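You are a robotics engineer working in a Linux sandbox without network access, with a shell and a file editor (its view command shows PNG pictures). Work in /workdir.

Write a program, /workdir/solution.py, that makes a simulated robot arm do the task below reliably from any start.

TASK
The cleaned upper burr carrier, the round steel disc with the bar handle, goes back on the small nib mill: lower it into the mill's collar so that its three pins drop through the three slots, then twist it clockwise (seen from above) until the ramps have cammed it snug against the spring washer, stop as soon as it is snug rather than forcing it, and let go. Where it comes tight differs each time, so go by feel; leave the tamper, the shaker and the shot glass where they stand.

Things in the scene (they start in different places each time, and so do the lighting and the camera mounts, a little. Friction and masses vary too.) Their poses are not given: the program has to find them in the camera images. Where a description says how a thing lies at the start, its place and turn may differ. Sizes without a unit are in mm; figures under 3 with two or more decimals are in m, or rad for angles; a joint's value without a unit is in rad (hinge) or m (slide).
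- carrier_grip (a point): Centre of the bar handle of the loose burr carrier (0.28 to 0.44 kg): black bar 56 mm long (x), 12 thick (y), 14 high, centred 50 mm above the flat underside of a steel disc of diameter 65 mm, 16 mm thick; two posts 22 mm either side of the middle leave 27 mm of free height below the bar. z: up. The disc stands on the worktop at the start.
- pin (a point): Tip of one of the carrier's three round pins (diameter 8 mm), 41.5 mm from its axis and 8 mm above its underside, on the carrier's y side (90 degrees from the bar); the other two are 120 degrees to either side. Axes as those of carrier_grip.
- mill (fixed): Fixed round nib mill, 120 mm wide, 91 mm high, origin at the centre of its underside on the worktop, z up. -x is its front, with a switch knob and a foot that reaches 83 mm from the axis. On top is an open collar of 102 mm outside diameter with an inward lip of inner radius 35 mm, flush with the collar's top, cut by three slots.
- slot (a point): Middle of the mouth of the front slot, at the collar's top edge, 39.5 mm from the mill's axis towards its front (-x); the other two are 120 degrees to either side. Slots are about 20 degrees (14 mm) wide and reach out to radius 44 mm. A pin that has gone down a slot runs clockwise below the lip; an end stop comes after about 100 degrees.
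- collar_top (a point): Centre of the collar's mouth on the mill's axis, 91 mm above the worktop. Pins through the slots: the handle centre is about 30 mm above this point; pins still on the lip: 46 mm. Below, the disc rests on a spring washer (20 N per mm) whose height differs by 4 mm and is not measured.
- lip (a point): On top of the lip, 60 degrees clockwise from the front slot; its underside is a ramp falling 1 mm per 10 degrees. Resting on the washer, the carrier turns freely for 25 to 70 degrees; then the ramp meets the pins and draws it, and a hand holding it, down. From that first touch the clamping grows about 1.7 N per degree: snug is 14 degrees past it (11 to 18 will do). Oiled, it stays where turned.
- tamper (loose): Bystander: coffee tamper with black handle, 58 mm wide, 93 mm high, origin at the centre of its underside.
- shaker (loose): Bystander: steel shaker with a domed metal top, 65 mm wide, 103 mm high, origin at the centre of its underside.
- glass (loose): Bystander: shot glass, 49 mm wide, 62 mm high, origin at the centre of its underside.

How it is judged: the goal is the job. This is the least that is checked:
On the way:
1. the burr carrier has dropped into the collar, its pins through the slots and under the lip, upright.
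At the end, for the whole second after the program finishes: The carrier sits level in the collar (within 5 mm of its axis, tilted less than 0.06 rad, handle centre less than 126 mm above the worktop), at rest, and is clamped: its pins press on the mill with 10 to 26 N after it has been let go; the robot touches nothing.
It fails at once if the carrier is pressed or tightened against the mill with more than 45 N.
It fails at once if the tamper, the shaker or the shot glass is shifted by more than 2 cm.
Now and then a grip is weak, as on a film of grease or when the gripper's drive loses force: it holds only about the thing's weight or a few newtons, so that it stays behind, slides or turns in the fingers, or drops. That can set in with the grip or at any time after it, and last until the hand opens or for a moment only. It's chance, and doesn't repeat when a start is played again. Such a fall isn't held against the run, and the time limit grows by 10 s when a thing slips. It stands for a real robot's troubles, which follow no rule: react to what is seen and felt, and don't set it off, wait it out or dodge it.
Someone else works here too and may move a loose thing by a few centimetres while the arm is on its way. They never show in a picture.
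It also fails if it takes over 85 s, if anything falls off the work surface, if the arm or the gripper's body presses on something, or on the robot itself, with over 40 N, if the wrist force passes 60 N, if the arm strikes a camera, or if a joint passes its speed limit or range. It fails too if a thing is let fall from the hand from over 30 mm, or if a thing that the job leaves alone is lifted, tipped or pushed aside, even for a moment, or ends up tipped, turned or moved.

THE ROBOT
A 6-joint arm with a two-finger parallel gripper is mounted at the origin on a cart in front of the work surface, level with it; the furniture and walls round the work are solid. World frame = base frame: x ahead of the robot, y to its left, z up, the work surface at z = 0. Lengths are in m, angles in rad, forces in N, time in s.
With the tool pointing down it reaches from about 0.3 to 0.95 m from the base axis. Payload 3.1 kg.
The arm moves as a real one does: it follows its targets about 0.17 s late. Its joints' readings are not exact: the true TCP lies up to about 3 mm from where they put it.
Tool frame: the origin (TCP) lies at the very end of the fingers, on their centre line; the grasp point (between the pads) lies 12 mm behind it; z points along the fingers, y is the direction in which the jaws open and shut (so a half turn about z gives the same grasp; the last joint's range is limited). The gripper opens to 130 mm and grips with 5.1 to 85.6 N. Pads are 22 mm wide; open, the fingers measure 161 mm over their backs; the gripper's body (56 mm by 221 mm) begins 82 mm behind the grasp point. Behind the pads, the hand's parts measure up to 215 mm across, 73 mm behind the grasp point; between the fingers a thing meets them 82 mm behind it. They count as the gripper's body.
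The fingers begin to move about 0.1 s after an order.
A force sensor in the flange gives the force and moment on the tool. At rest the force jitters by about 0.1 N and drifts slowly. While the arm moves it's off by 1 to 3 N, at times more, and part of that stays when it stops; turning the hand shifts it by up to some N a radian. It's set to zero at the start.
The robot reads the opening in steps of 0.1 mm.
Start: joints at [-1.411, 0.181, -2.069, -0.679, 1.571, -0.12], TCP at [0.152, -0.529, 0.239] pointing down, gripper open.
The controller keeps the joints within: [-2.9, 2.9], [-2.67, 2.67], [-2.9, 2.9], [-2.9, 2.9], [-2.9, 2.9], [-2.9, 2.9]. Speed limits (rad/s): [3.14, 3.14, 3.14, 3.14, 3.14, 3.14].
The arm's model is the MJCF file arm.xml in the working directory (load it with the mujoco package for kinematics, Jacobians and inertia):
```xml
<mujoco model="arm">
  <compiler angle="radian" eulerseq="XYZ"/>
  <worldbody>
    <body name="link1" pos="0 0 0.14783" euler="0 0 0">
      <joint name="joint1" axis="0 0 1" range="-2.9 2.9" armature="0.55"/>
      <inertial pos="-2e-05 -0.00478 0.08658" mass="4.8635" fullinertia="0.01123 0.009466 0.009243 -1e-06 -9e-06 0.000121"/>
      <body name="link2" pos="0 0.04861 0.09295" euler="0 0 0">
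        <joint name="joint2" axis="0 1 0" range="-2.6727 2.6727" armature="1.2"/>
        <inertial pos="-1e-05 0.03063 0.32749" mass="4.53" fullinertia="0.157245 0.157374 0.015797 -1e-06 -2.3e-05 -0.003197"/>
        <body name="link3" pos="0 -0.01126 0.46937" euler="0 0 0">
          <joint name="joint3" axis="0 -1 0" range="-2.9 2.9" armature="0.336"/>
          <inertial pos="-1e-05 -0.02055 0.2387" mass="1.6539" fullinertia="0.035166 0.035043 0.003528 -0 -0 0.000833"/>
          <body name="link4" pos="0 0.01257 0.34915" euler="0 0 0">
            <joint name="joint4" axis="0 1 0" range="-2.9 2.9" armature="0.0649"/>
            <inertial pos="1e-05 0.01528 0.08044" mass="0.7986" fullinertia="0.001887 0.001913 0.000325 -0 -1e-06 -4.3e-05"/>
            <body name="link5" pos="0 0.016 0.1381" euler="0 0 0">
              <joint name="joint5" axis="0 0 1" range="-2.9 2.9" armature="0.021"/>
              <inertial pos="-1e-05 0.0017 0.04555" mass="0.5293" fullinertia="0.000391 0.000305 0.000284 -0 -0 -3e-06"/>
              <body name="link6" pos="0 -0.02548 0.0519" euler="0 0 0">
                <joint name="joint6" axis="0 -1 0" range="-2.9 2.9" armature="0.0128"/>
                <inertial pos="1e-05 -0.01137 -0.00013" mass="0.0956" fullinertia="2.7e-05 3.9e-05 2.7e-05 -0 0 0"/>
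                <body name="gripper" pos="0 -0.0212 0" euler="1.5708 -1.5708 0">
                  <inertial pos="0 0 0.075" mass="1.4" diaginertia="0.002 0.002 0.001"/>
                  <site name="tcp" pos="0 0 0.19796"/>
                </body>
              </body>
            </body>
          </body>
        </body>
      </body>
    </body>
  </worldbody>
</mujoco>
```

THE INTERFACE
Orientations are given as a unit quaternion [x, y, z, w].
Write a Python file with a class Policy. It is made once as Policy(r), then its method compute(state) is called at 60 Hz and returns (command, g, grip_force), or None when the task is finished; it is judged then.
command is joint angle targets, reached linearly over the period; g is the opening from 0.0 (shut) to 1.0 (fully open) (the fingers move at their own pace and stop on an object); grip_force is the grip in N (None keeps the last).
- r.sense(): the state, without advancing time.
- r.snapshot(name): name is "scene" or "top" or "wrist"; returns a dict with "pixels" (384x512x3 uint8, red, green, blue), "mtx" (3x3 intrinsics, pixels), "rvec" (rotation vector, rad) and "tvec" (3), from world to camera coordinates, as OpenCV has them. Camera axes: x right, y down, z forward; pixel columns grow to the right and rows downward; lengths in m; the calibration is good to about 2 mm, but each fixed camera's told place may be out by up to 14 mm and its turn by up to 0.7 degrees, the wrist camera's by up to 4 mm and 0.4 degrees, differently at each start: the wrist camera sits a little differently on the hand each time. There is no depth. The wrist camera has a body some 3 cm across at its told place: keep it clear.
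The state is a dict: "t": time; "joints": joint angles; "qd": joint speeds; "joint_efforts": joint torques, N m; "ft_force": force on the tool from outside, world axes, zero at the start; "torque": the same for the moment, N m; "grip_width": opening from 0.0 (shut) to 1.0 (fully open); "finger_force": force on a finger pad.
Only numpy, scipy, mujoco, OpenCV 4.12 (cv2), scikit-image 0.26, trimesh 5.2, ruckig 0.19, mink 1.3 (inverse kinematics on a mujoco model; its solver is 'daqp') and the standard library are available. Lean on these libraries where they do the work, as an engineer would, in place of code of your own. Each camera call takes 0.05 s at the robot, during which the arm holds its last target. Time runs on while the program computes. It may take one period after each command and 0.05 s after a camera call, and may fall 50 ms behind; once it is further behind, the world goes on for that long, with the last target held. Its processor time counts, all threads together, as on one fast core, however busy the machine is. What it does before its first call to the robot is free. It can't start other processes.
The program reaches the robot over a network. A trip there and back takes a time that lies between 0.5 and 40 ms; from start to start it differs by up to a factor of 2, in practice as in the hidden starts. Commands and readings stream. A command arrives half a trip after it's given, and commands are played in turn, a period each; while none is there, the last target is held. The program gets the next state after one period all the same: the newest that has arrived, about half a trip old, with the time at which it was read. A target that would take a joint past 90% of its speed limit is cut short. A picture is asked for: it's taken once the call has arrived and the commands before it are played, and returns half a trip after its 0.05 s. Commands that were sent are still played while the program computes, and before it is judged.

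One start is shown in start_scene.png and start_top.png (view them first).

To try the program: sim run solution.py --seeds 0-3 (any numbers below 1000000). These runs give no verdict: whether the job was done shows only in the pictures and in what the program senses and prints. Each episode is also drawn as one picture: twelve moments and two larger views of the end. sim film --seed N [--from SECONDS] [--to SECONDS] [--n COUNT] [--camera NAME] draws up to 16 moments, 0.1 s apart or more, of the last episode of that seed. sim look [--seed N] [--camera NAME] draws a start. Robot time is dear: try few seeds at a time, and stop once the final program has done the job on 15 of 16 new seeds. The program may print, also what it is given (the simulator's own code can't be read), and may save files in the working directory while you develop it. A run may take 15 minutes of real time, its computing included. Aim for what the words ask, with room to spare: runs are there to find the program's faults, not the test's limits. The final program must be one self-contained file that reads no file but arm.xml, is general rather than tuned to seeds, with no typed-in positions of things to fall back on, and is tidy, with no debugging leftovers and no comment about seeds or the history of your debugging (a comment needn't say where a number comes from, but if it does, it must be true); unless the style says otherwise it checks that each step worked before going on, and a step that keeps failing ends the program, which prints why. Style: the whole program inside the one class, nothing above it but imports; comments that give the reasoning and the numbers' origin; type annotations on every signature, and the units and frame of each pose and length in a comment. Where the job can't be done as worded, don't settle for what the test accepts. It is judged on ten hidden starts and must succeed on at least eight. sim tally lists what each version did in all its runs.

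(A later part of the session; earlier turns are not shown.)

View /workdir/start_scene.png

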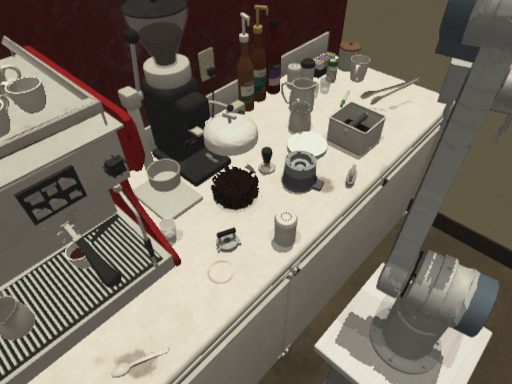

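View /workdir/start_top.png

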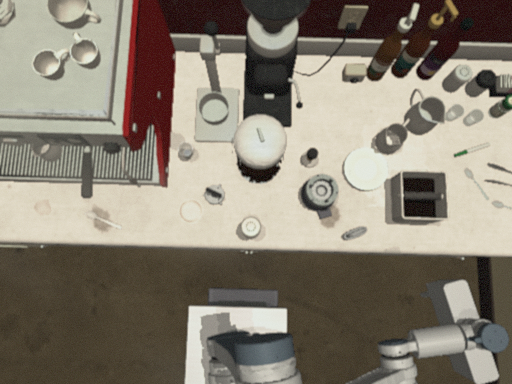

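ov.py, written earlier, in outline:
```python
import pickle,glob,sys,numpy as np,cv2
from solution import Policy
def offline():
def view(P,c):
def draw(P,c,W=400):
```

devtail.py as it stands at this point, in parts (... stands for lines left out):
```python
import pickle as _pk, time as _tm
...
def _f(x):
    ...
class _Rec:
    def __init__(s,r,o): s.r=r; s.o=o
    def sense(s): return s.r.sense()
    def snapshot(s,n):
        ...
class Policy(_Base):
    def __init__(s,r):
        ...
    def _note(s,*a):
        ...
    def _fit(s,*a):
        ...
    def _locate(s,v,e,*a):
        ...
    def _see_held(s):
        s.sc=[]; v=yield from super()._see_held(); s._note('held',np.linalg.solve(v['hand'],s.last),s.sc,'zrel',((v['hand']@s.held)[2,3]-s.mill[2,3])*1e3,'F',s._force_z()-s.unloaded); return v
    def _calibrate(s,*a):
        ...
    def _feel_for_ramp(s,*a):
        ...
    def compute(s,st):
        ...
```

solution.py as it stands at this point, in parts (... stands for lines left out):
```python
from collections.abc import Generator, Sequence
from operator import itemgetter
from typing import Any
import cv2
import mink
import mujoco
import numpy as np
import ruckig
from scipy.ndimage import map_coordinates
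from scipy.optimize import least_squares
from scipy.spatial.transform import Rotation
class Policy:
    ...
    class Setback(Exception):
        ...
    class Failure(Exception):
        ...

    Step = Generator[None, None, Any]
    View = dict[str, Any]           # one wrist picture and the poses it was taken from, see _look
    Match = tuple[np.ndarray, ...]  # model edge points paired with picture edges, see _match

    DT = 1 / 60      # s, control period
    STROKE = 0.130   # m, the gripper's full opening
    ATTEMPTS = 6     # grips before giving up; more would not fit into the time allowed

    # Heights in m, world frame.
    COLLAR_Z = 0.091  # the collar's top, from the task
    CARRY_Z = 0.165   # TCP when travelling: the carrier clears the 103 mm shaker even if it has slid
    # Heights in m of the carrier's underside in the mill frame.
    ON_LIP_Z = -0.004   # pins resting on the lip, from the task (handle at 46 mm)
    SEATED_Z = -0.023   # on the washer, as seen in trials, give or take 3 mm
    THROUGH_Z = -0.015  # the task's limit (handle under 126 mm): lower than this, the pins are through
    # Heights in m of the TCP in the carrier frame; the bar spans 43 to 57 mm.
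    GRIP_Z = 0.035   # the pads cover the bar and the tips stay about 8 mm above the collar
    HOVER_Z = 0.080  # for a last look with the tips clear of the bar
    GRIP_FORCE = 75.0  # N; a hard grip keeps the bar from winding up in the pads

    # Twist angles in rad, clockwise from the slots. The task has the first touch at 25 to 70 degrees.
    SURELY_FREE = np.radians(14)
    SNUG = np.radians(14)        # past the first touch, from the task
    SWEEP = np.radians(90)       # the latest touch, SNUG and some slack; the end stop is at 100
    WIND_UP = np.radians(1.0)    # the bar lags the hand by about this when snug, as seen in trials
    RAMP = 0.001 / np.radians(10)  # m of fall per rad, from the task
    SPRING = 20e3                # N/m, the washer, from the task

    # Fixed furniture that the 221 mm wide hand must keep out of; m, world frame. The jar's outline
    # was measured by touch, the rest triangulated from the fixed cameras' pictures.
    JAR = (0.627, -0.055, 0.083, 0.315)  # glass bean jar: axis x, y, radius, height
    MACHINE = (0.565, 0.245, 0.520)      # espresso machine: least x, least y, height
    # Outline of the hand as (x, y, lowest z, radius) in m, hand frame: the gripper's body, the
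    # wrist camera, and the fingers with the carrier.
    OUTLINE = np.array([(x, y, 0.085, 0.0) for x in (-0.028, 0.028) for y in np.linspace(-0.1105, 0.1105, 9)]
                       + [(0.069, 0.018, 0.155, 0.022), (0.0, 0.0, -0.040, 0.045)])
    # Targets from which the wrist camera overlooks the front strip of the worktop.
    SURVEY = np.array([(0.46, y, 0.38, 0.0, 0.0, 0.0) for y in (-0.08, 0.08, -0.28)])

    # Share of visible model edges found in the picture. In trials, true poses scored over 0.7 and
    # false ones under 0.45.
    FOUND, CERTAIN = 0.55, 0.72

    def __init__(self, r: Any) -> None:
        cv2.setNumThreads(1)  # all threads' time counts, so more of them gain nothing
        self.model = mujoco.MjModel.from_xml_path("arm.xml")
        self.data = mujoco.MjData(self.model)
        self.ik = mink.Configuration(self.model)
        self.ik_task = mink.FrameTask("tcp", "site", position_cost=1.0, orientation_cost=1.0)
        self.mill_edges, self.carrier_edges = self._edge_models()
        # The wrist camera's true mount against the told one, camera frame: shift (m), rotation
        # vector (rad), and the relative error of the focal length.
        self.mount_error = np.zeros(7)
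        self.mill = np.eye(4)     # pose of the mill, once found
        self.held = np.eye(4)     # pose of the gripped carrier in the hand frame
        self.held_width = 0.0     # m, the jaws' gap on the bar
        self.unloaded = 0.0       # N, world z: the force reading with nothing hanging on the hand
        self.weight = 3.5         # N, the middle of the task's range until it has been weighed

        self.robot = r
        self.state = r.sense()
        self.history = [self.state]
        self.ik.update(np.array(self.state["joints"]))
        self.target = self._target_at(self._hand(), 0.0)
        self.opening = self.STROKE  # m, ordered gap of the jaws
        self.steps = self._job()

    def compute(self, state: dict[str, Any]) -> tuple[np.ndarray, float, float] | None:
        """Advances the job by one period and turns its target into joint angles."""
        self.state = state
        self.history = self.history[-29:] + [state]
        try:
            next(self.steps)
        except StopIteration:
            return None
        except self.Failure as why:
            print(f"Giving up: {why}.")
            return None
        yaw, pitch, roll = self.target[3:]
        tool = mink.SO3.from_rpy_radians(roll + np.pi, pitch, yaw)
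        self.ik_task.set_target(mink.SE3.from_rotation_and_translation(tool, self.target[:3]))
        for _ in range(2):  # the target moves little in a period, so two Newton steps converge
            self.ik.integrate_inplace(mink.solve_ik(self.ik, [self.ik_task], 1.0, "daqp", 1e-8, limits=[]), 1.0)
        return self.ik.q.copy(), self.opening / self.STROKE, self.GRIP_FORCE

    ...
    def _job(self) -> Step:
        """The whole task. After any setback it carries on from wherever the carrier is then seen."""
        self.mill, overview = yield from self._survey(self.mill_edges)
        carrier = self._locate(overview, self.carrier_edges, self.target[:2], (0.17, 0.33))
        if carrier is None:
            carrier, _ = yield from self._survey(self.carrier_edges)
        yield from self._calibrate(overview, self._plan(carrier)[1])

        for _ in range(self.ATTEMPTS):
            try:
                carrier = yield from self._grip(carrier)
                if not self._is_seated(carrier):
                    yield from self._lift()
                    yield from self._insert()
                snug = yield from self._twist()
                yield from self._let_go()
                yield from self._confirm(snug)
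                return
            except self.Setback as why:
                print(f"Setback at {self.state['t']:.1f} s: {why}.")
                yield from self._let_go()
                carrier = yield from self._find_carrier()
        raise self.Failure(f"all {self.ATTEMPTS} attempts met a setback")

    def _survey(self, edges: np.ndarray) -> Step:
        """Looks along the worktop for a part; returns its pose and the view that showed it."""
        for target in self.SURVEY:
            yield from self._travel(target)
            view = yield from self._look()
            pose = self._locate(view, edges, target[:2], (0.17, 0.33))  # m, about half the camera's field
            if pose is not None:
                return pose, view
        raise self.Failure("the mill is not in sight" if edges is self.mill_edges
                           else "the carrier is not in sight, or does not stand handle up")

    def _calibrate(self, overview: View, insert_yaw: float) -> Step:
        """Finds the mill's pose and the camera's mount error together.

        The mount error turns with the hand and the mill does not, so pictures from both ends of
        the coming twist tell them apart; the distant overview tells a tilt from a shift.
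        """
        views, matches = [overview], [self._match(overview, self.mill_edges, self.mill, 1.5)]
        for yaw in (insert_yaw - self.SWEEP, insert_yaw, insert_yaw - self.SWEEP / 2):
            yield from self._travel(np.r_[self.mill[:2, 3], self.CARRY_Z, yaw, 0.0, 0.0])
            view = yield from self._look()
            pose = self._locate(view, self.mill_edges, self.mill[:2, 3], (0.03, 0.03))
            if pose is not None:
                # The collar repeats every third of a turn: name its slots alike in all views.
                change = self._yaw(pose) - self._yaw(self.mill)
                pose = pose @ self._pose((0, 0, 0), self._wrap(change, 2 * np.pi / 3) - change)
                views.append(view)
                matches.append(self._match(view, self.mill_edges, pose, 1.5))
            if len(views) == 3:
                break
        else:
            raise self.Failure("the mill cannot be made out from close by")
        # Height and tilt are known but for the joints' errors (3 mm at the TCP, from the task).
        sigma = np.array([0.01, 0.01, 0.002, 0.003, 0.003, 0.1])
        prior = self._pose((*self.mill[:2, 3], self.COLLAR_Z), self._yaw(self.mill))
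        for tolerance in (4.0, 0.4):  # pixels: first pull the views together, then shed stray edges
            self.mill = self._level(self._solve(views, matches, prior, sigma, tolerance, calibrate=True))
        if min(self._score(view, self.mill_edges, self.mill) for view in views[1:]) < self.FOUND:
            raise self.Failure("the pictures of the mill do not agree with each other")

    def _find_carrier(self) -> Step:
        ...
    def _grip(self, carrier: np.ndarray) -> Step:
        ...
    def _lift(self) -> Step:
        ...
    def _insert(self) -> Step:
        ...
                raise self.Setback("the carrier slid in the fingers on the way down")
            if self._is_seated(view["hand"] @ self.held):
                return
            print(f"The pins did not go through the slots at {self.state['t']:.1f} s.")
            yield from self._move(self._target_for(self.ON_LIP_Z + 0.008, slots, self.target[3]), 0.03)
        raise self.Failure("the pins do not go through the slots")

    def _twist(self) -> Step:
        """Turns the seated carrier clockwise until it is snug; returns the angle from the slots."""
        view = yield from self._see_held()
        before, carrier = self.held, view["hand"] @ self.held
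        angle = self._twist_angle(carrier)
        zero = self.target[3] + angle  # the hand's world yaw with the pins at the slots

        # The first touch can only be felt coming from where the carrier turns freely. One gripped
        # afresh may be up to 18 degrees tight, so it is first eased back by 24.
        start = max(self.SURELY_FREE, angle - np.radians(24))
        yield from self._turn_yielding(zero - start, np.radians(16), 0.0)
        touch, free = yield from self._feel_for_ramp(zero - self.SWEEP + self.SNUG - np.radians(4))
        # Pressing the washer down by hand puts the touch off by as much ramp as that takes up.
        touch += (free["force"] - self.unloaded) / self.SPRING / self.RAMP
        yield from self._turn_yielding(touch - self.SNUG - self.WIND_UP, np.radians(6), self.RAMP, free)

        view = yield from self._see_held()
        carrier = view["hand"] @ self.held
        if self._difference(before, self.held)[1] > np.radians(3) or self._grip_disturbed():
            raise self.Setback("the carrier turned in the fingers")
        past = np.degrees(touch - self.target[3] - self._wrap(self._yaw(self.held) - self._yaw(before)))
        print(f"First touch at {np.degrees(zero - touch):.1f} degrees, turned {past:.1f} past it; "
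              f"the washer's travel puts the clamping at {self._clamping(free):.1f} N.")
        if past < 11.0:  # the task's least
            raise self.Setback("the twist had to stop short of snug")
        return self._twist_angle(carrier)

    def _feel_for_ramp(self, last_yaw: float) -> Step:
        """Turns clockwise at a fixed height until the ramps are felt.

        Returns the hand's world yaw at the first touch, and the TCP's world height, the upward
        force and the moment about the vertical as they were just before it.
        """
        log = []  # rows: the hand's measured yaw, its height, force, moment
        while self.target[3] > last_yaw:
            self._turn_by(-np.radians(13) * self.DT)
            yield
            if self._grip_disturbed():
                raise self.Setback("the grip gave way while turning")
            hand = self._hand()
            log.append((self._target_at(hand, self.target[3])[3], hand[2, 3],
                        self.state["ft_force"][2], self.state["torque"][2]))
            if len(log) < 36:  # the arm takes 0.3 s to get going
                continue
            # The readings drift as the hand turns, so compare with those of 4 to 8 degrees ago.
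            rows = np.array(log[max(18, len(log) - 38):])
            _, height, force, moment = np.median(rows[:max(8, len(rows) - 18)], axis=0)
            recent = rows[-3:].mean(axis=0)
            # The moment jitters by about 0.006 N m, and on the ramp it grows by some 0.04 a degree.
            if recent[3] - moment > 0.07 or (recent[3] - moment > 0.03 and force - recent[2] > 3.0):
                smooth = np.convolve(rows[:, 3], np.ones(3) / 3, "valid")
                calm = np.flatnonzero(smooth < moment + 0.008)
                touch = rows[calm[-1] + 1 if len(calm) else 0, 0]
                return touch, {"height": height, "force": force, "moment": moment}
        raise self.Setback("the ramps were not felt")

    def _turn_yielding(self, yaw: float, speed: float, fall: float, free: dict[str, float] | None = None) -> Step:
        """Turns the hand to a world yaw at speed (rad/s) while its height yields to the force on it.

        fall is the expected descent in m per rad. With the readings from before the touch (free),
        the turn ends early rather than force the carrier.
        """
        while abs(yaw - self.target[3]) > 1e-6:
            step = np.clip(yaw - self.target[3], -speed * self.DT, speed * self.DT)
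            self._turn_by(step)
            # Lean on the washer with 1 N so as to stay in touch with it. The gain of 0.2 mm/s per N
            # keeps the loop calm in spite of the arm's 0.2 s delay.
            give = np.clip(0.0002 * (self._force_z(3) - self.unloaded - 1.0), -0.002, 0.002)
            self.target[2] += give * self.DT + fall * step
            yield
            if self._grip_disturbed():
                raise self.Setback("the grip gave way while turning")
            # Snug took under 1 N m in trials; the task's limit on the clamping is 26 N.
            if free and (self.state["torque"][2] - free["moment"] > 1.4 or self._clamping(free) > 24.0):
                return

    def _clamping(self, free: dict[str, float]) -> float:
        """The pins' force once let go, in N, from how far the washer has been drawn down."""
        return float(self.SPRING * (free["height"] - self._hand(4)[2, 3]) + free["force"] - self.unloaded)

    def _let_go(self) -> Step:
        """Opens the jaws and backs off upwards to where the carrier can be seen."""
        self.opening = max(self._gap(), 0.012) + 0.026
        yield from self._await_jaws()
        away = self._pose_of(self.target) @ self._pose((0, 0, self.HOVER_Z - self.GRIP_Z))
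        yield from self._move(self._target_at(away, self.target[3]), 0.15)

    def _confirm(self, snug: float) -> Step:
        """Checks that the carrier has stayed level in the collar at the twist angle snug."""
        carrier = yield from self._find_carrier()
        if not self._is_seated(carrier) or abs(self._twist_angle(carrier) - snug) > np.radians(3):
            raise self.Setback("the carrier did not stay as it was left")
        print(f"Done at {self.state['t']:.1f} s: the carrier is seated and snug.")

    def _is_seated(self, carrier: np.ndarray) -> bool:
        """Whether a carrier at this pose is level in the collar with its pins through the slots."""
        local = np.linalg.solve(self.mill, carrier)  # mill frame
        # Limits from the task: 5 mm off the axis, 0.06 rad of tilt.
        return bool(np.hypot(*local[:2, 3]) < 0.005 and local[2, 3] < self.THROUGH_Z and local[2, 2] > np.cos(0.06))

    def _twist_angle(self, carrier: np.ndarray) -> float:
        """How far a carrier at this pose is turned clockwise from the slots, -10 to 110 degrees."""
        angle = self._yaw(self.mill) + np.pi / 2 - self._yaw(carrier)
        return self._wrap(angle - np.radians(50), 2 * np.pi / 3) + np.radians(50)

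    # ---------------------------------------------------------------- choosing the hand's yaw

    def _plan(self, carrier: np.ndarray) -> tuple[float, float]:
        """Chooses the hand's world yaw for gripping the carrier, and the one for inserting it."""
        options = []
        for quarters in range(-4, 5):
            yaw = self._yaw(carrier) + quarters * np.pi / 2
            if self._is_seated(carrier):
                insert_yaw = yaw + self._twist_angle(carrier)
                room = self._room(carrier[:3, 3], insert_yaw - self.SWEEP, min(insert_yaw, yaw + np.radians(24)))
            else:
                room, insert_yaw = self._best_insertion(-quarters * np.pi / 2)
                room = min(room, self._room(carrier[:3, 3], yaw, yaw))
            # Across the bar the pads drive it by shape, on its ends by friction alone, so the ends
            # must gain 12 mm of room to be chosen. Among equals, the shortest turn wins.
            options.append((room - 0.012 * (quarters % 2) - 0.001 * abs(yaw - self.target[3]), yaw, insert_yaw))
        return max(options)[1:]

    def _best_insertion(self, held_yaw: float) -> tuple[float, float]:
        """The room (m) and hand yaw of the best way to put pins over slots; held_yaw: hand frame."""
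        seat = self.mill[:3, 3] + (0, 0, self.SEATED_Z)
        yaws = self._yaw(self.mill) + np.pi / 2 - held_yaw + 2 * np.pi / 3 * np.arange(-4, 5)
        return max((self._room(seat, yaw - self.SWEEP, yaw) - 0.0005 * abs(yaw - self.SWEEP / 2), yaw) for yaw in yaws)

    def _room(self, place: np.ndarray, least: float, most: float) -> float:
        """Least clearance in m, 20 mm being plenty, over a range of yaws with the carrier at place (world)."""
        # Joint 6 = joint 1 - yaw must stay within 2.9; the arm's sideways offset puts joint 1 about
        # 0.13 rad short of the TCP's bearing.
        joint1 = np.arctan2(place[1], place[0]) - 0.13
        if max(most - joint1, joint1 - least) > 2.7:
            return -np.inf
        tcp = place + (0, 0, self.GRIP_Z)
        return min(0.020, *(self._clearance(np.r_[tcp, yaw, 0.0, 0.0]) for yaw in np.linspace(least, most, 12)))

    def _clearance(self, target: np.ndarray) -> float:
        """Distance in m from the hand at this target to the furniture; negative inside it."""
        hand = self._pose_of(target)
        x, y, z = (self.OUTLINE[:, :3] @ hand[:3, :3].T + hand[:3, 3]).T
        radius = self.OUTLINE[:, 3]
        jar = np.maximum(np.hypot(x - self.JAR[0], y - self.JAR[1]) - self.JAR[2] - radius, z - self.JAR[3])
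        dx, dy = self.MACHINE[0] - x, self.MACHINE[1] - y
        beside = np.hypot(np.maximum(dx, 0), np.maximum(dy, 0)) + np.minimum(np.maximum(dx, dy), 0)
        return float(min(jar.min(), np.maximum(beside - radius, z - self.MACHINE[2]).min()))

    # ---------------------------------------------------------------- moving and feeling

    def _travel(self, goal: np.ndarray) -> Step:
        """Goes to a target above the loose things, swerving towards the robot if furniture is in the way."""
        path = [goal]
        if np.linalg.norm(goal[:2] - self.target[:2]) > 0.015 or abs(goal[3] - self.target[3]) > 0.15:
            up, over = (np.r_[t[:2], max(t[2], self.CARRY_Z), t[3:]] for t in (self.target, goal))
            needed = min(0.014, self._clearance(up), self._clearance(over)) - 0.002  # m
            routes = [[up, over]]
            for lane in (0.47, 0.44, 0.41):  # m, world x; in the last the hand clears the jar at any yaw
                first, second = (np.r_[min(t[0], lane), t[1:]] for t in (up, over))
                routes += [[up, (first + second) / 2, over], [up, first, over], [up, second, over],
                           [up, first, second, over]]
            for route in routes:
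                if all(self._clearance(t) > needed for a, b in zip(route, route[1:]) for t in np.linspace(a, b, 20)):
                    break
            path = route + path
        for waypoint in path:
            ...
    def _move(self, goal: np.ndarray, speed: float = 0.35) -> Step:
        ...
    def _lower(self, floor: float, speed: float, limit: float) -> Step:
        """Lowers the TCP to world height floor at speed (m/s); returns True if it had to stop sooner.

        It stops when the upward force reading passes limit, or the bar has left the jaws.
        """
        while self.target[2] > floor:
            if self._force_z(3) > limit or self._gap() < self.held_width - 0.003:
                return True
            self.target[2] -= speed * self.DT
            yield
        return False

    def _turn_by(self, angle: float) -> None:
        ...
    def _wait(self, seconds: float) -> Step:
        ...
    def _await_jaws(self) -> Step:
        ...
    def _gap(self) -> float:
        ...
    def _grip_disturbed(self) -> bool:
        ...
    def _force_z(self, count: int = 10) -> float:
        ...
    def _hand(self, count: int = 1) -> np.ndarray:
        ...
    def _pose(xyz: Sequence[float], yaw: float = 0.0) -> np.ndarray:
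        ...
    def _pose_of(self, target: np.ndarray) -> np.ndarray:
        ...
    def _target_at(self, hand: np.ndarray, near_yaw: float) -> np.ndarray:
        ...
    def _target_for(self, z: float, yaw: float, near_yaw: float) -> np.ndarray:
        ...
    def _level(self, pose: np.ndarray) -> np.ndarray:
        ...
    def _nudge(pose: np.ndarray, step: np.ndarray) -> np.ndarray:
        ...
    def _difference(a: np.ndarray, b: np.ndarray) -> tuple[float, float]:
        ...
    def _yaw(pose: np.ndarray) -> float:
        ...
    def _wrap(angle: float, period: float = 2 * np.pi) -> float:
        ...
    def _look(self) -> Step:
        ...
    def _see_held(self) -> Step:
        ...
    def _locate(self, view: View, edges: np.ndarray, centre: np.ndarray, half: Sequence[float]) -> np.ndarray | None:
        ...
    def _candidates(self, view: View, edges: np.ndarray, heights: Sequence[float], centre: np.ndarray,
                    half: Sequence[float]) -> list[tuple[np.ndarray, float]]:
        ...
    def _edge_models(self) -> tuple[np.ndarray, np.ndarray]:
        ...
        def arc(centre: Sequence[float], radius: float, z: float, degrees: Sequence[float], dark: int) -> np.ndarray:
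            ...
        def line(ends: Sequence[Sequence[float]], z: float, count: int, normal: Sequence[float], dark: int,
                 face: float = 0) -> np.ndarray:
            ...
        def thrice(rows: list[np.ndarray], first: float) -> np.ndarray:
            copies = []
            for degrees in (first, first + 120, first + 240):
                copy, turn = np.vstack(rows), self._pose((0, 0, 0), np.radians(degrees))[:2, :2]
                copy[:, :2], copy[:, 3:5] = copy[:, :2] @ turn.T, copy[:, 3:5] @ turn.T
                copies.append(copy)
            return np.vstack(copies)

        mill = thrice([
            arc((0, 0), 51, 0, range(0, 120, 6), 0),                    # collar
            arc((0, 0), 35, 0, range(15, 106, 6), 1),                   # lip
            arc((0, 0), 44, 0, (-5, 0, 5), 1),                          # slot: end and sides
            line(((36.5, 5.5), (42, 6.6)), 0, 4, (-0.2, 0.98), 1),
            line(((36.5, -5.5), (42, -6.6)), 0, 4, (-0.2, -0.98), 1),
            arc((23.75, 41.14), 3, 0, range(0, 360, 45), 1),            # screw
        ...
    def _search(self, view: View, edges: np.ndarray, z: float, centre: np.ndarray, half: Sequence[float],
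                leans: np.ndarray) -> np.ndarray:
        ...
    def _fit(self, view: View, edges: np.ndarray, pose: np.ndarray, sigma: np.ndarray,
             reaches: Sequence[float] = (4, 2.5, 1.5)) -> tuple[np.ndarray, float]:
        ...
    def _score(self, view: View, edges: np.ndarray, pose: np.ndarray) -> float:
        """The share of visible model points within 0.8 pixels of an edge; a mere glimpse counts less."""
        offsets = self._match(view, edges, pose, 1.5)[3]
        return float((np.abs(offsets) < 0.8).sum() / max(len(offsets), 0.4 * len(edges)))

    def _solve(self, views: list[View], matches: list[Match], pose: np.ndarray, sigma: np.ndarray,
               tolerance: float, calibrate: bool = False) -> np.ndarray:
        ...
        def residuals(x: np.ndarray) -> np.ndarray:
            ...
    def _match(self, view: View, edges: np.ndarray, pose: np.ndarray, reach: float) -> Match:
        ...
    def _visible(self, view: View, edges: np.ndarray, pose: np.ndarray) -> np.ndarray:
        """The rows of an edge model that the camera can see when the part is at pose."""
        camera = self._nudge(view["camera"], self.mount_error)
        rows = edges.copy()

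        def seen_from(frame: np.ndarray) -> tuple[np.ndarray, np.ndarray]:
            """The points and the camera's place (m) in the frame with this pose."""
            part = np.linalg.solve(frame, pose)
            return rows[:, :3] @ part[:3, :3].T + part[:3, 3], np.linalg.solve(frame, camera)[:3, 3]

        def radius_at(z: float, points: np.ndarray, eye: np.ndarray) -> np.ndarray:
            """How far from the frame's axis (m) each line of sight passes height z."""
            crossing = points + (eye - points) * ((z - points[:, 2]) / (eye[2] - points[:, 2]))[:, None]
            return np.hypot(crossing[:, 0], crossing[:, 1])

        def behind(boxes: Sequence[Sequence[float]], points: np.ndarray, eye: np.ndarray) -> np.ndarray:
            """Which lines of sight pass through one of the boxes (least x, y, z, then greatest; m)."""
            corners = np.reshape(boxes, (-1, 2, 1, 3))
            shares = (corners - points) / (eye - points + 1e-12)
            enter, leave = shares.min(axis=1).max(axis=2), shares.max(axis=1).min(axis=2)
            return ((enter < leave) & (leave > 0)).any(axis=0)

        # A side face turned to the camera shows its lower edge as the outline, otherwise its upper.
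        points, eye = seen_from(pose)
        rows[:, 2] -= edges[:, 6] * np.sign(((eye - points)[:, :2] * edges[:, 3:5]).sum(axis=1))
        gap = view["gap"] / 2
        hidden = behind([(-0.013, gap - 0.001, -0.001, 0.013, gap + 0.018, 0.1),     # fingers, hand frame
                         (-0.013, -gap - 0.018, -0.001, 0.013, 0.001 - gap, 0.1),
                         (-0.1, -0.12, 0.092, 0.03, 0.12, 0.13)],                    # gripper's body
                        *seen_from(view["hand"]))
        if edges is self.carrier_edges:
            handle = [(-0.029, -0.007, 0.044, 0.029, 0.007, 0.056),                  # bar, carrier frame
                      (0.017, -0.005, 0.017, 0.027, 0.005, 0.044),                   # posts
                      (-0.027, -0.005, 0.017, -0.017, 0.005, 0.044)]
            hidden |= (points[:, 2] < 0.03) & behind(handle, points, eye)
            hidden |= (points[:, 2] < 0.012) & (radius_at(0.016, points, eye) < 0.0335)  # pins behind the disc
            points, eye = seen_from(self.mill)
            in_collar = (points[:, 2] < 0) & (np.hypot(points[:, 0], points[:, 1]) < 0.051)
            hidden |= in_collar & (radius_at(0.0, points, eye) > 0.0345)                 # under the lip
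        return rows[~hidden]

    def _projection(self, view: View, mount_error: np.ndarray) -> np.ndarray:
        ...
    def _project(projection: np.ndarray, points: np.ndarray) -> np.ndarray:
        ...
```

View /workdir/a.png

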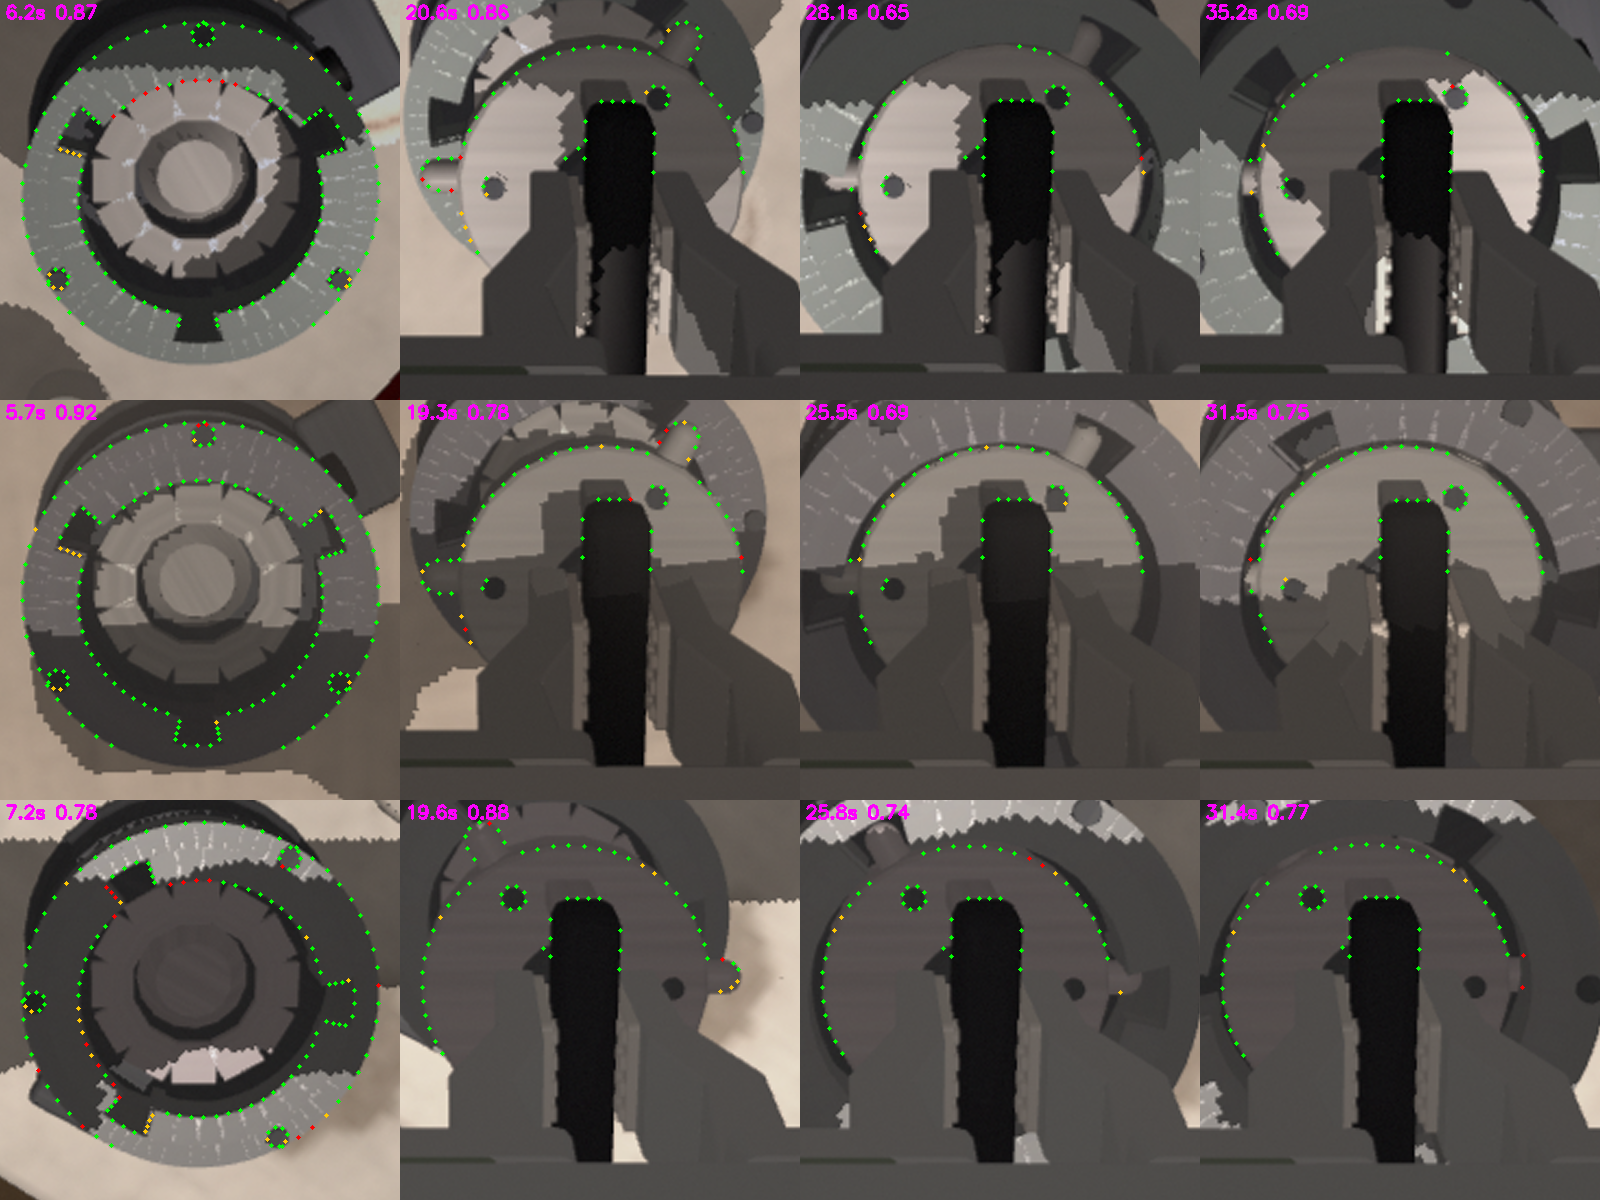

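```bash
cd /workdir; cat > res.py <<'E'
from ov import *
P=offline(); acc={}
for f in sorted(glob.glob('d/r_*'))[1:]:
  for c in pickle.load(open(f,'rb'))[0][1:]:
    v=view(P,c); n,pose,sc=max(c['fits'],key=lambda f:f[2]); E=P.mill_edges if n==len(P.mill_edges) else P.carrier_edges
    if sc<.8: continue
    X,nn,px,off=P._match(v,E,pose,2.5); o=off[np.isfinite(off)]
    d=np.linalg.norm(v['camera'][:3,3]-pose[:3,3])/418*1e3
    for x,oo in zip(X,o):
        i=np.argmin(np.linalg.norm(E[:,:2]-x[:2],axis=1)+.1*abs(E[:,2]-x[2])); k=i%55 if n==165 else (i%39 if i<117 else 100+(i-117)//14)
        acc.setdefault((n,k),[]).append(oo*d)
for k in sorted(acc): print(k[0],k[1],len(acc[k]),round(np.median(acc[k]),2),end=' | ')
E
python res.py
```

```text
153 0 28 0.06 | 153 1 28 -0.14 | 153 2 26 -0.16 | 153 3 25 0.08 | 153 4 23 -0.12 | 153 5 22 -0.05 | 153 6 23 0.17 | 153 7 25 -0.16 | 153 8 27 -0.14 | 153 9 29 0.01 | 153 10 27 -0.25 | 153 11 26 -0.14 | 153 12 23 -0.05 | 153 13 24 -0.21 | 153 14 22 -0.01 | 153 15 22 -0.02 | 153 16 23 -0.14 | 153 17 7 0.44 | 153 18 7 0.08 | 153 19 7 0.16 | 153 20 6 0.21 | 153 21 9 0.11 | 153 22 7 0.13 | 153 23 28 -0.1 | 153 24 27 -0.08 | 153 25 20 -0.16 | 153 26 17 -0.26 | 153 27 17 -0.23 | 153 28 19 -0.24 | 153 29 21 -0.15 | 153 30 26 -0.09 | 153 31 18 0.18 | 153 32 24 0.15 | 153 33 17 0.17 | 153 34 24 0.16 | 153 35 23 0.26 | 153 36 24 0.32 | 153 37 23 0.28 | 153 38 24 0.19 | 153 100 106 0.01 | 153 101 107 0.01 | 153 102 55 0.02 | 165 0 12 0.01 | 165 1 13 0.01 | 165 2 13 0.03 | 165 3 13 -0.01 | 165 4 13 0.02 | 165 5 14 -0.0 | 165 6 13 0.0 | 165 7 14 -0.0 | 165 8 14 0.0 | 165 9 13 0.0 | 165 10 13 -0.01 | 165 11 13 -0.01 | 165 12 11 0.01 | 165 13 12 0.01 | 165 14 9 -0.03 | 165 15 12 -0.04 | 165 16 11 -0.02 | 165 17 11 -0.02 | 165 18 11 0.02 | 165 19 11 0.0 | 165 20 14 -0.08 | 165 21 14 0.09 | 165 22 12 0.09 | 165 23 13 0.04 | 165 24 12 0.06 | 165 25 14 0.02 | 165 26 12 0.12 | 165 27 13 -0.03 | 165 28 12 0.01 | 165 29 14 0.03 | 165 30 15 -0.07 |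 165 31 14 0.05 | 165 32 14 -0.05 | 165 33 14 -0.01 | 165 34 15 -0.02 | 165 35 14 -0.0 | 165 36 14 -0.04 | 165 37 14 -0.04 | 165 38 14 -0.06 | 165 39 15 -0.12 | 165 40 15 0.01 | 165 41 14 0.1 | 165 42 13 0.28 | 165 43 14 0.01 | 165 44 15 0.13 | 165 45 14 0.28 | 165 46 14 0.36 | 165 47 13 -0.01 | 165 48 11 0.35 | 165 49 12 0.51 | 165 50 12 0.42 | 165 51 13 0.37 | 165 52 15 0.1 | 165 53 15 0.02 | 165 54 14 -0.09 |
```

```bash
cd /workdir; python - <<'E'
s=open('solution.py').read()
def rep(a,b):
    global s
    assert s.count(a)==1,a
    s=s.replace(a,b)
rep("arc((23.75, 41.14), 3, 0, range(0, 360, 45), 1),            # screw","arc((23.85, 41.3), 3.2, 0, range(0, 360, 45), 1),           # screw")
rep("0.4 * len(edges)","0.3 * len(edges)")
rep('''        hidden = behind([(-0.013, gap - 0.001, -0.001, 0.013, gap + 0.018, 0.1),     # fingers, hand frame
                         (-0.013, -gap - 0.018, -0.001, 0.013, 0.001 - gap, 0.1),
''','''        hidden = behind([(-0.012, gap + 0.0005, 0.0, 0.012, gap + 0.013, 0.1),       # fingers, hand frame
                         (-0.012, -gap - 0.013, 0.0, 0.012, -gap - 0.0005, 0.1),
                         (-0.013, gap + 0.013, 0.03, 0.013, gap + 0.020, 0.1),       # their thicker roots
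                         (-0.013, -gap - 0.020, 0.03, 0.013, -gap - 0.013, 0.1),
''')
rep('''self.held_width - 0.003:
                return True''','''self.held_width - 0.003:
                # The target is ahead of the arm; taking most of that back leaves a light touch.
                self.target[2] = max(self.target[2], self._hand()[2, 3] - 0.0003)
                return True''')
rep("SURELY_FREE = np.radians(14)","SURELY_FREE = np.radians(12)")
open('solution.py','w').write(s)
s=open('devtail.py').read()
rep("np.linalg.solve(v['hand'],s.last)","np.linalg.solve(v['hand'],max(s.shots[-1]['fits'],key=lambda f:f[2])[1])")
open('devtail.py','w').write(s)
E
cat > mc.py <<'E'
from ov import *
P=offline(); rng=np.random.default_rng(0); P.target=np.zeros(6)
mills=[(.56,-.225),(.50,-.23),(.515,-.215),(.487,-.167),(.512,.098),(.52,.133),(.443,-.075),(.462,-.143),(.527,.139),(.53,.09),(.54,.11),(.55,.15),(.55,.19),(.55,-.21),(.53,-.2)]
for m in mills:
    o=[]
    for y in np.radians(np.arange(-30,31,10)):
        P.mill=P._pose((*m,.091),y); r=[P._best_insertion(k*np.pi/2)[0] for k in range(4)]
        o.append('%3.0f/%3.0f'%(max(r[0],r[2])*1e3,max(r[1],r[3])*1e3))
    print(m,'d=%.3f'%np.hypot(m[0]-.627,m[1]+.055),*o)
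for c in[(.55,.095),(.52,.075),(.55,.15),(.53,.19),(.52,-.18),(.5,.05)]:
    o=[]
    for y in np.radians(np.arange(0,180,15)):
        r=[max(P._room(np.r_[c,0],y+k*np.pi/2,y+k*np.pi/2) for k in range(-4+j,5,2)) for j in (0,1)]
        o.append('%3.0f/%3.0f'%(r[0]*1e3,r[1]*1e3))
    print(c,*o)
E
python mc.py
```

```text
(0.56, -0.225) d=0.183   8/-12  -6/ -2 -14/ 13 -12/  8  -2/ -6  13/-14   8/-12
(0.5, -0.23) d=0.216  19/ 20  19/ 20  20/ 19  20/ 19  20/ 19  19/ 20  19/ 20
(0.515, -0.215) d=0.195   2/ 14  -2/ 19   3/ 14  14/  2  19/ -2  14/  3   2/ 14
(0.487, -0.167) d=0.179 -15/  5  -5/ -9   3/-17   5/-15  -9/ -5 -17/  3 -15/  5
(0.512, 0.098) d=0.191  13/ -3   1/  8  -5/ 15  -3/ 13   8/  1  15/ -5  13/ -3
(0.52, 0.133) d=0.216  19/ 17  19/ 19   9/ 19  17/ 19  19/ 19  19/  9  19/ 17
(0.443, -0.075) d=0.185   7/ -8  -6/  4 -12/  9  -8/  7   4/ -6   9/-12   7/ -8
(0.462, -0.143) d=0.187   3/ -2  10/-10  10/ -7  -2/  3 -10/ 10  -7/ 10   3/ -2
(0.527, 0.139) d=0.218  19/ 10  13/ 19   3/ 19  10/ 19  19/ 13  19/  3  19/ 10
(0.53, 0.09) d=0.174  -6/-16 -18/ -3 -23/ -2 -16/ -6  -3/-18  -2/-23  -6/-16
(0.54, 0.11) d=0.187  -3/  2 -10/ 10  -8/ 10   2/ -3  10/-10  10/ -8  -3/  2
(0.55, 0.15) d=0.219   3/-13   2/  2  -8/  3 -13/  3   2/  2   3/ -8   3/-13
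(0.55, 0.19) d=0.257 -33/-31 -38/-32 -32/-33 -31/-33 -32/-38 -33/-32 -33/-31
(0.55, -0.21) d=0.173  -8/-17 -20/ -4 -24/  9 -17/ -8  -4/-20   9/-24  -8/-17
(0.53, -0.2) d=0.174 -16/ -6 -23/ 10 -18/ -3  -6/-16  10/-23  -3/-18 -16/ -6
(0.55, 0.095) -20/ 20 -28/ 20 -22/ 20 -28/ 20 -12/ 20  14/  3  20/-20  20/-28  20/-22  20/-28  20/-12   3/ 14
(0.52, 0.075)  -2/ 19 -23/ 20 -27/ 20 -25/ 20 -27/ 20  -8/ 20  19/ -2  20/-23  20/-27  20/-25  20/-27  20/ -8
(0.55, 0.15) -13/ 20  12/ 20  20/ 16  20/ -3  20/-15  20/ -4  20/-13  20/ 12  16/ 20  -3/ 20 -15/ 20  -4/ 20
(0.53, 0.19)   7/ 20  -2/ -1 -17/-24  20/-23  20/-27  20/-21  20/  7  -1/ -2 -24/-17 -23/ 20 -27/ 20 -21/ 20
(0.52, -0.18)  -3/ 14  20/-13  20/-31  20/-27  20/-32  20/-26  14/ -3 -13/ 20 -31/ 20 -27/ 20 -32/ 20 -26/ 20
(0.5, 0.05)  16/ -4 -11/ 20 -30/ 20 -28/ 20 -31/ 20 -26/ 13  -4/ 16  20/-11  20/-30  20/-28  20/-31  13/-26
```

```bash
cd /workdir; python - <<'E'
s=open('solution.py').read()
def rep(a,b):
    global s
    assert s.count(a)==1,a
    s=s.replace(a,b)
def between(a,b,new):
    global s
    i=s.index(a); j=s.index(b,i); s=s[:i]+new+s[j:]
rep("    ATTEMPTS = 6     # grips before giving up; more would not fit into the time allowed","    GRIPS = 7        # before giving up; more would not fit into the time allowed")
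rep("    SWEEP = np.radians(90)       # the latest touch, SNUG and some slack; the end stop is at 100","    SWEEP = np.radians(93)       # the latest touch, SNUG and some slack; the end stop is at 100")
rep('''    # Targets from which''','''    MARGIN = 0.007  # m kept from the furniture: the TCP's 3 mm error, here and when it was measured
    # Targets from which''')
rep('''has been weighed
''','''has been weighed
        # What is known of the twist; it outlasts a change of grip. Angles clockwise from the slots.
        self.run_up = self.SURELY_FREE   # from here on the ramps are still to be felt for
        self.touch: float | None = None  # where they were first felt
        self.clamping = 0.0              # N on the pins, by the washer's travel
''')
between("        for _ in range(self.ATTEMPTS):","    def _survey",'''        for _ in range(self.GRIPS):
            try:
                carrier = yield from self._grip(carrier)
                if not self._is_seated(carrier):
                    yield from self._lift()
                    yield from self._insert()
                snug = yield from self._twist()
                yield from self._let_go()
                carrier = yield from self._find_carrier()
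                if snug:
                    self._confirm(carrier)
                    return
                print(f"No room to turn further at {self.state['t']:.1f} s: changing grip.")
            except self.Setback as why:
                print(f"Setback at {self.state['t']:.1f} s: {why}.")
                yield from self._let_go()
                carrier = yield from self._find_carrier()
                # What was felt through a failing grip is not to be trusted. The carrier may be up
                # to 18 degrees tight, and feeling the ramps takes a free run of 8 before them.
                self.run_up, self.touch = self.SURELY_FREE, None
                if self._is_seated(carrier):
                    self.run_up = max(self.SURELY_FREE, self._twist_angle(carrier) - np.radians(18 + 8))
        raise self.Failure(f"the carrier is not snug after {self.GRIPS} grips")

''')
rep('''so pictures from both ends of
        the coming twist tell them apart; the distant overview tells a tilt from a shift.''','''so pictures about a quarter turn
        apart separate the two; the distant overview tells a tilt of the camera from a shift.''')
rep('''        for yaw in (insert_yaw - self.SWEEP, insert_yaw, insert_yaw - self.SWEEP / 2):
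''','''        others = [yaw for yaw in insert_yaw + np.radians((-90, 90, -70, 70, -110, 110, -130, 130, -50, 50))
                  if self._room(self._seat(), yaw) >= self.MARGIN]
        for yaw in (*others[:1], insert_yaw, *others[1:]):
''')
between("    def _twist(self)","    def _let_go",'''    def _twist(self) -> Step:
        """Turns the seated carrier towards snug; returns False if the hand runs out of room first."""
        view = yield from self._see_held()
        before, carrier = self.held, view["hand"] @ self.held
        zero = self.target[3] + self._twist_angle(carrier)  # the hand's world yaw with the pins at the slots
        back, ahead = self._reach(carrier[:3, 3], self.target[3])
        least, most = zero - self.target[3] - back, min(zero - self.target[3] + ahead, self.SWEEP)

        if self.touch is not None:
            relaxed = self._hand(4)[2, 3] + self.clamping / self.SPRING
        else:
            relaxed = None
            yield from self._turn_yielding(zero - np.clip(self.run_up, least, most), np.radians(16))
            if least <= self.run_up + np.radians(1):
                relaxed = yield from self._feel_for_ramps(zero, most)
        if self.touch is not None:
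            goal = self.touch + self.SNUG + self.WIND_UP
            yield from self._turn_yielding(zero - min(goal, most), np.radians(6), relaxed)

        view = yield from self._see_held()
        if self._difference(before, self.held)[1] > np.radians(3) or self._grip_disturbed():
            raise self.Setback("the carrier turned in the fingers")
        if self.touch is None:
            return False
        self.clamping = self.SPRING * (relaxed - self._hand(4)[2, 3])
        past = self._twist_angle(view["hand"] @ self.held) - self.touch
        return bool(most >= goal or past > self.SNUG - np.radians(1.5))

    def _feel_for_ramps(self, zero: float, most: float) -> Step:
        """Turns clockwise at a fixed height, to the twist angle most at the latest, until the ramps are felt.

        zero is the hand's world yaw at twist angle 0. If they are felt, this notes the angle and
        returns the TCP's world height at which the washer bears just the carrier's weight.
        """
        log = []  # rows: measured twist angle, TCP height, upward force, moment about the vertical
        while zero - self.target[3] < most:
            self._turn_by(-np.radians(13) * self.DT)
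            yield
            if self._grip_disturbed():
                raise self.Setback("the grip gave way while turning")
            hand = self._hand()
            log.append((zero - self._target_at(hand, self.target[3])[3], hand[2, 3],
                        self.state["ft_force"][2], self.state["torque"][2]))
            if len(log) < 36:  # the arm takes 0.3 s to get going, then 0.3 s of readings are needed
                continue
            # The readings drift as the hand turns, so compare with those of 4 to 8 degrees ago.
            rows = np.array(log[max(18, len(log) - 38):])
            _, height, force, moment = np.median(rows[:max(8, len(rows) - 18)], axis=0)
            recent = rows[-3:].mean(axis=0)
            # The moment jitters by about 0.006 N m, and on the ramps it grows by some 0.04 a degree.
            if recent[3] - moment > 0.07 or (recent[3] - moment > 0.03 and force - recent[2] > 3.0):
                calm = np.flatnonzero(np.convolve(rows[:, 3], np.ones(3) / 3, "valid") < moment + 0.008)
                # The hand's leaning on the washer has put the touch off by as much ramp as it took up.
                pressed = (force - self.unloaded) / self.SPRING
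                self.touch = rows[calm[-1] + 1 if len(calm) else 0, 0] - pressed / self.RAMP
                return height + pressed
        if most >= self.SWEEP:
            raise self.Setback("the ramps were not felt")
        # The last 6 degrees may have hidden a touch, and the next grip needs its free run of 8.
        self.run_up = max(self.run_up, most - np.radians(6 + 8))
        return None

    def _turn_yielding(self, yaw: float, speed: float, relaxed: float | None = None) -> Step:
        """Turns the hand to a world yaw at speed (rad/s) while its height yields to the force on it.

        Given relaxed, the TCP's world height with no clamping, it follows the ramps down and ends
        early rather than force the carrier.
        """
        moment = self.state["torque"][2]
        while abs(yaw - self.target[3]) > 1e-6:
            step = np.clip(yaw - self.target[3], -speed * self.DT, speed * self.DT)
            self._turn_by(step)
            # Lean on the washer with 1 N so as to stay in touch with it. The gain of 0.2 mm/s per N
            # keeps the loop calm in spite of the arm's 0.2 s delay.
            give = np.clip(0.0002 * (self._force_z(3) - self.unloaded - 1.0), -0.002, 0.002)
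            self.target[2] += give * self.DT + (0.0 if relaxed is None else self.RAMP * step)
            yield
            if self._grip_disturbed():
                raise self.Setback("the grip gave way while turning")
            # Snug took under 1 N m in trials, and the task allows a clamping of 26 N at most.
            if relaxed is not None and (self.state["torque"][2] - moment > 1.3
                                        or self.SPRING * (relaxed - self._hand(4)[2, 3]) > 23.0):
                return

''')
between("    def _confirm(","    def _is_seated",'''    def _confirm(self, carrier: np.ndarray) -> None:
        """Checks by its pose after letting go that the carrier has stayed seated and snug."""
        past = np.degrees(self._twist_angle(carrier) - self.touch)
        if not self._is_seated(carrier):
            raise self.Setback("the carrier is not level in the collar")
        if not 11.0 <= past <= 18.0:  # the task's range
            raise self.Setback(f"the carrier was left {past:.1f} degrees past the first touch")
        print(f"Done: first touch at {np.degrees(self.touch):.1f} degrees, left {past:.1f} past it; "
              f"by the washer's travel it clamps with {self.clamping:.1f} N.")

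    def _seat(self) -> np.ndarray:
        """Where the seated carrier's origin lies: m, world frame."""
        return self.mill[:3, 3] + (0, 0, self.SEATED_Z)

''')
between("    def _plan(","    def _clearance",'''    def _plan(self, carrier: np.ndarray) -> tuple[float, float]:
        """Chooses the hand's world yaw for gripping the carrier, and the one for inserting it.

        The merit is 0 for a grip that does the whole job, and 1 less for each degree of twist that
        it cannot reach or each 0.1 mm that it cuts into the margin from the furniture.
        """
        place, options = carrier[:3, 3], []
        for quarters in range(-4, 5):
            yaw = self._yaw(carrier) + quarters * np.pi / 2
            merit = 1e4 * min(self._room(place, yaw) - self.MARGIN, 0.0)
            if self._is_seated(carrier):
                angle, (back, ahead) = self._twist_angle(carrier), self._reach(place, yaw)
                insert_yaw = yaw + angle
                end = self.SWEEP if self.touch is None else self.touch + self.SNUG
                merit -= 3 * np.degrees(max(end - angle - ahead, 0.0))  # a further change would gain nothing
                if self.touch is None:  # and without the run-up, nothing can be felt at all
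                    merit -= 50 * np.degrees(max(angle - back - self.run_up, 0.0))
            else:
                insertion, insert_yaw = self._best_insertion(-quarters * np.pi / 2)
                merit += insertion
            # Across the bar the pads drive it by shape, on its ends by friction alone, so that is
            # second choice. Among equals, the shortest turn wins.
            options.append((merit - 30 * (quarters % 2) - 2 * abs(yaw - self.target[3]), yaw, insert_yaw))
        return max(options)[1:]

    def _best_insertion(self, held_yaw: float) -> tuple[float, float]:
        """The merit (see _plan) and world yaw of the best hand for inserting; held_yaw: hand frame."""
        options = []
        for third in range(-4, 5):
            yaw = self._yaw(self.mill) + np.pi / 2 - held_yaw + third * 2 * np.pi / 3
            merit = 1e4 * min(self._room(self._seat(), yaw) - self.MARGIN, 0.0)
            if merit > -np.inf:
                merit -= np.degrees(max(self.SWEEP - self._reach(self._seat(), yaw)[1], 0.0))
            options.append((merit - abs(yaw - self.SWEEP / 2), yaw))
        return max(options)

    def _reach(self, place: np.ndarray, yaw: float) -> tuple[float, float]:
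        """How far the hand can turn anticlockwise and clockwise from a world yaw; place as in _room."""
        needed, step, reach = min(self.MARGIN, self._room(place, yaw)), np.radians(2), []
        for sense, limit in ((1, np.radians(30)), (-1, self.SWEEP + np.radians(10))):  # more is never asked for
            turn = 0.0
            while turn < limit and self._room(place, yaw + sense * (turn + step)) > needed - 1e-4:
                turn += step
            reach.append(turn)
        return reach[0], reach[1]

    def _room(self, place: np.ndarray, yaw: float) -> float:
        """The clearance in m of a hand at a world yaw that grips the carrier at place (m, world)."""
        # Joint 6 = joint 1 - yaw must stay within 2.9; the arm's sideways offset puts joint 1 about
        # 0.13 rad short of the TCP's bearing.
        if abs(np.arctan2(place[1], place[0]) - 0.13 - yaw) > 2.75:
            return -np.inf
        return self._clearance(np.r_[place + (0, 0, self.GRIP_Z), yaw, 0.0, 0.0])

''')
open('solution.py','w').write(s)
s=open('devtail.py').read()
between("    def _feel_for_ramp(","    def compute",'''    def _feel_for_ramps(s,zero,most):
        o=yield from super()._feel_for_ramps(zero,most)
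        if o: s._note('ramp preload',(o-s.log[-25][7])*2e4,'cmd past',np.degrees(zero-s.target[3]-s.touch),'most',np.degrees(most))
        return o
    def _await_jaws(s):
        yield from super()._await_jaws()
        if s.opening==0: s._note('grip',s._gap()*1e3,s.state['finger_force'],'yaw',np.degrees(s.target[3:]))
''')
open('devtail.py','w').write(s)
E
cat > mc.py <<'E'
# dry run of grip changes
from ov import *
import time,collections
P=offline(); rng=np.random.default_rng(0); D=np.radians
res=collections.Counter(); t=time.time()
for it in range(300):
    while True:
        m=np.array([rng.uniform(.43,.57),rng.uniform(-.3,.17)]); d=np.hypot(m[0]-.627,m[1]+.055)
        if .172<d<.225 and not(m[0]>.54 and m[1]>.14): break
    P.mill=P._pose((*m,.091),D(rng.uniform(-30,30))); P.target=np.zeros(6); P.touch=None; P.run_up=P.SURELY_FREE
    c=P._pose((.47,-.25 if m[1]>-.06 else .12,0),rng.uniform(-3.14,3.14)); true=D(rng.uniform(25,70))
    g,yaw=P._plan(c); angle=0; kinds=[round((g-P._yaw(c))/(np.pi/2))%2]; room=P._room(P._seat(),yaw); ok=False
    oth=[y for y in yaw+D((-90,90,-70,70,-110,110,-130,130,-50,50)) if P._room(P._seat(),y)>=P.MARGIN]; assert oth
    for k in range(5):
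        b,a=P._reach(P._seat(),yaw); least,most=angle-b,min(angle+a,P.SWEEP); zero=yaw+angle
        if P.touch is None:
            angle=np.clip(P.run_up,least,most)
            if least<=P.run_up+D(1):
                if most>true+D(5.5) and most-angle>D(8): P.touch=true
                else: angle=most; P.run_up=max(P.run_up,most-D(14))
        if P.touch is not None:
            angle=min(true+D(15),most)
            if angle>true+D(13.5): ok=True; break
        P.target[3]=zero-angle; c=P._pose(P._seat(),P._yaw(P.mill)+np.pi/2-angle+(zero-P._yaw(P.mill)-np.pi/2+kinds[-1]*np.pi/2+np.pi/3)//(np.pi/3)*0)
        cy=zero-angle+(P._yaw(P._pose((0,0,0),0)))
        # carrier yaw consistent with the grip in use
        for q in range(4):
            cc=P._pose(P._seat(),zero-angle-q*np.pi/2)
            if q%2==kinds[-1] and abs(P._twist_angle(cc)-angle)<.01: c=cc
        yaw,_=P._plan(c); kinds.append(round((yaw-P._yaw(c))/(np.pi/2))%2); room=min(room,P._room(P._seat(),yaw))
    res[ok,tuple(kinds),room>.004]+=1
    if not ok: print(m,d,np.degrees(true))
print(res,time.time()-t)
E
python mc.py
```

```text
[0.49440632 0.05613256] 0.17300731024604588 60.36035653212134
[0.5342133  0.10038168] 0.18097745018295408 61.94963897775875
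[0.52576706 0.08717724] 0.17453502433592807 26.80981994070703
[0.47376339 0.03648139] 0.17846653137959234 35.752467026107624
[ 0.44504681 -0.08751827] 0.18483614495867368 58.694007625177086
[ 0.45775136 -0.00094668] 0.17767065537057553 33.62151382569512
[ 0.5071463  -0.20984594] 0.19581157983102956 61.95519727350651
[0.46789078 0.01647903] 0.1744276257079302 65.29375490343271
[0.47980607 0.04602989] 0.1785303658417597 52.4549279447789
[ 0.4678894  -0.12344811] 0.17320891232245095 44.40097852920688
[ 0.45936918 -0.00570462] 0.17472872080167665 64.87787184605355
[ 0.45512377 -0.07664443] 0.17323371014648115 67.34396331256187
[0.47113529 0.01986443] 0.1729118033752319 59.542769795368415
[ 0.43581819 -0.04021664] 0.19175253067349263 66.25216336360032
[ 0.4996031  -0.18547915] 0.18235893002188422 63.04552563223062
[ 0.45399002 -0.06754732] 0.17346437703473402 46.115837937410916
Traceback (most recent call last):
  File "/workdir/mc.py", line 13, in <module>
    oth=[y for y in yaw+D((-90,90,-70,70,-110,110,-130,130,-50,50)) if P._room(P._seat(),y)>=P.MARGIN]; assert oth
                                                                                                               ^^^
AssertionError
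```

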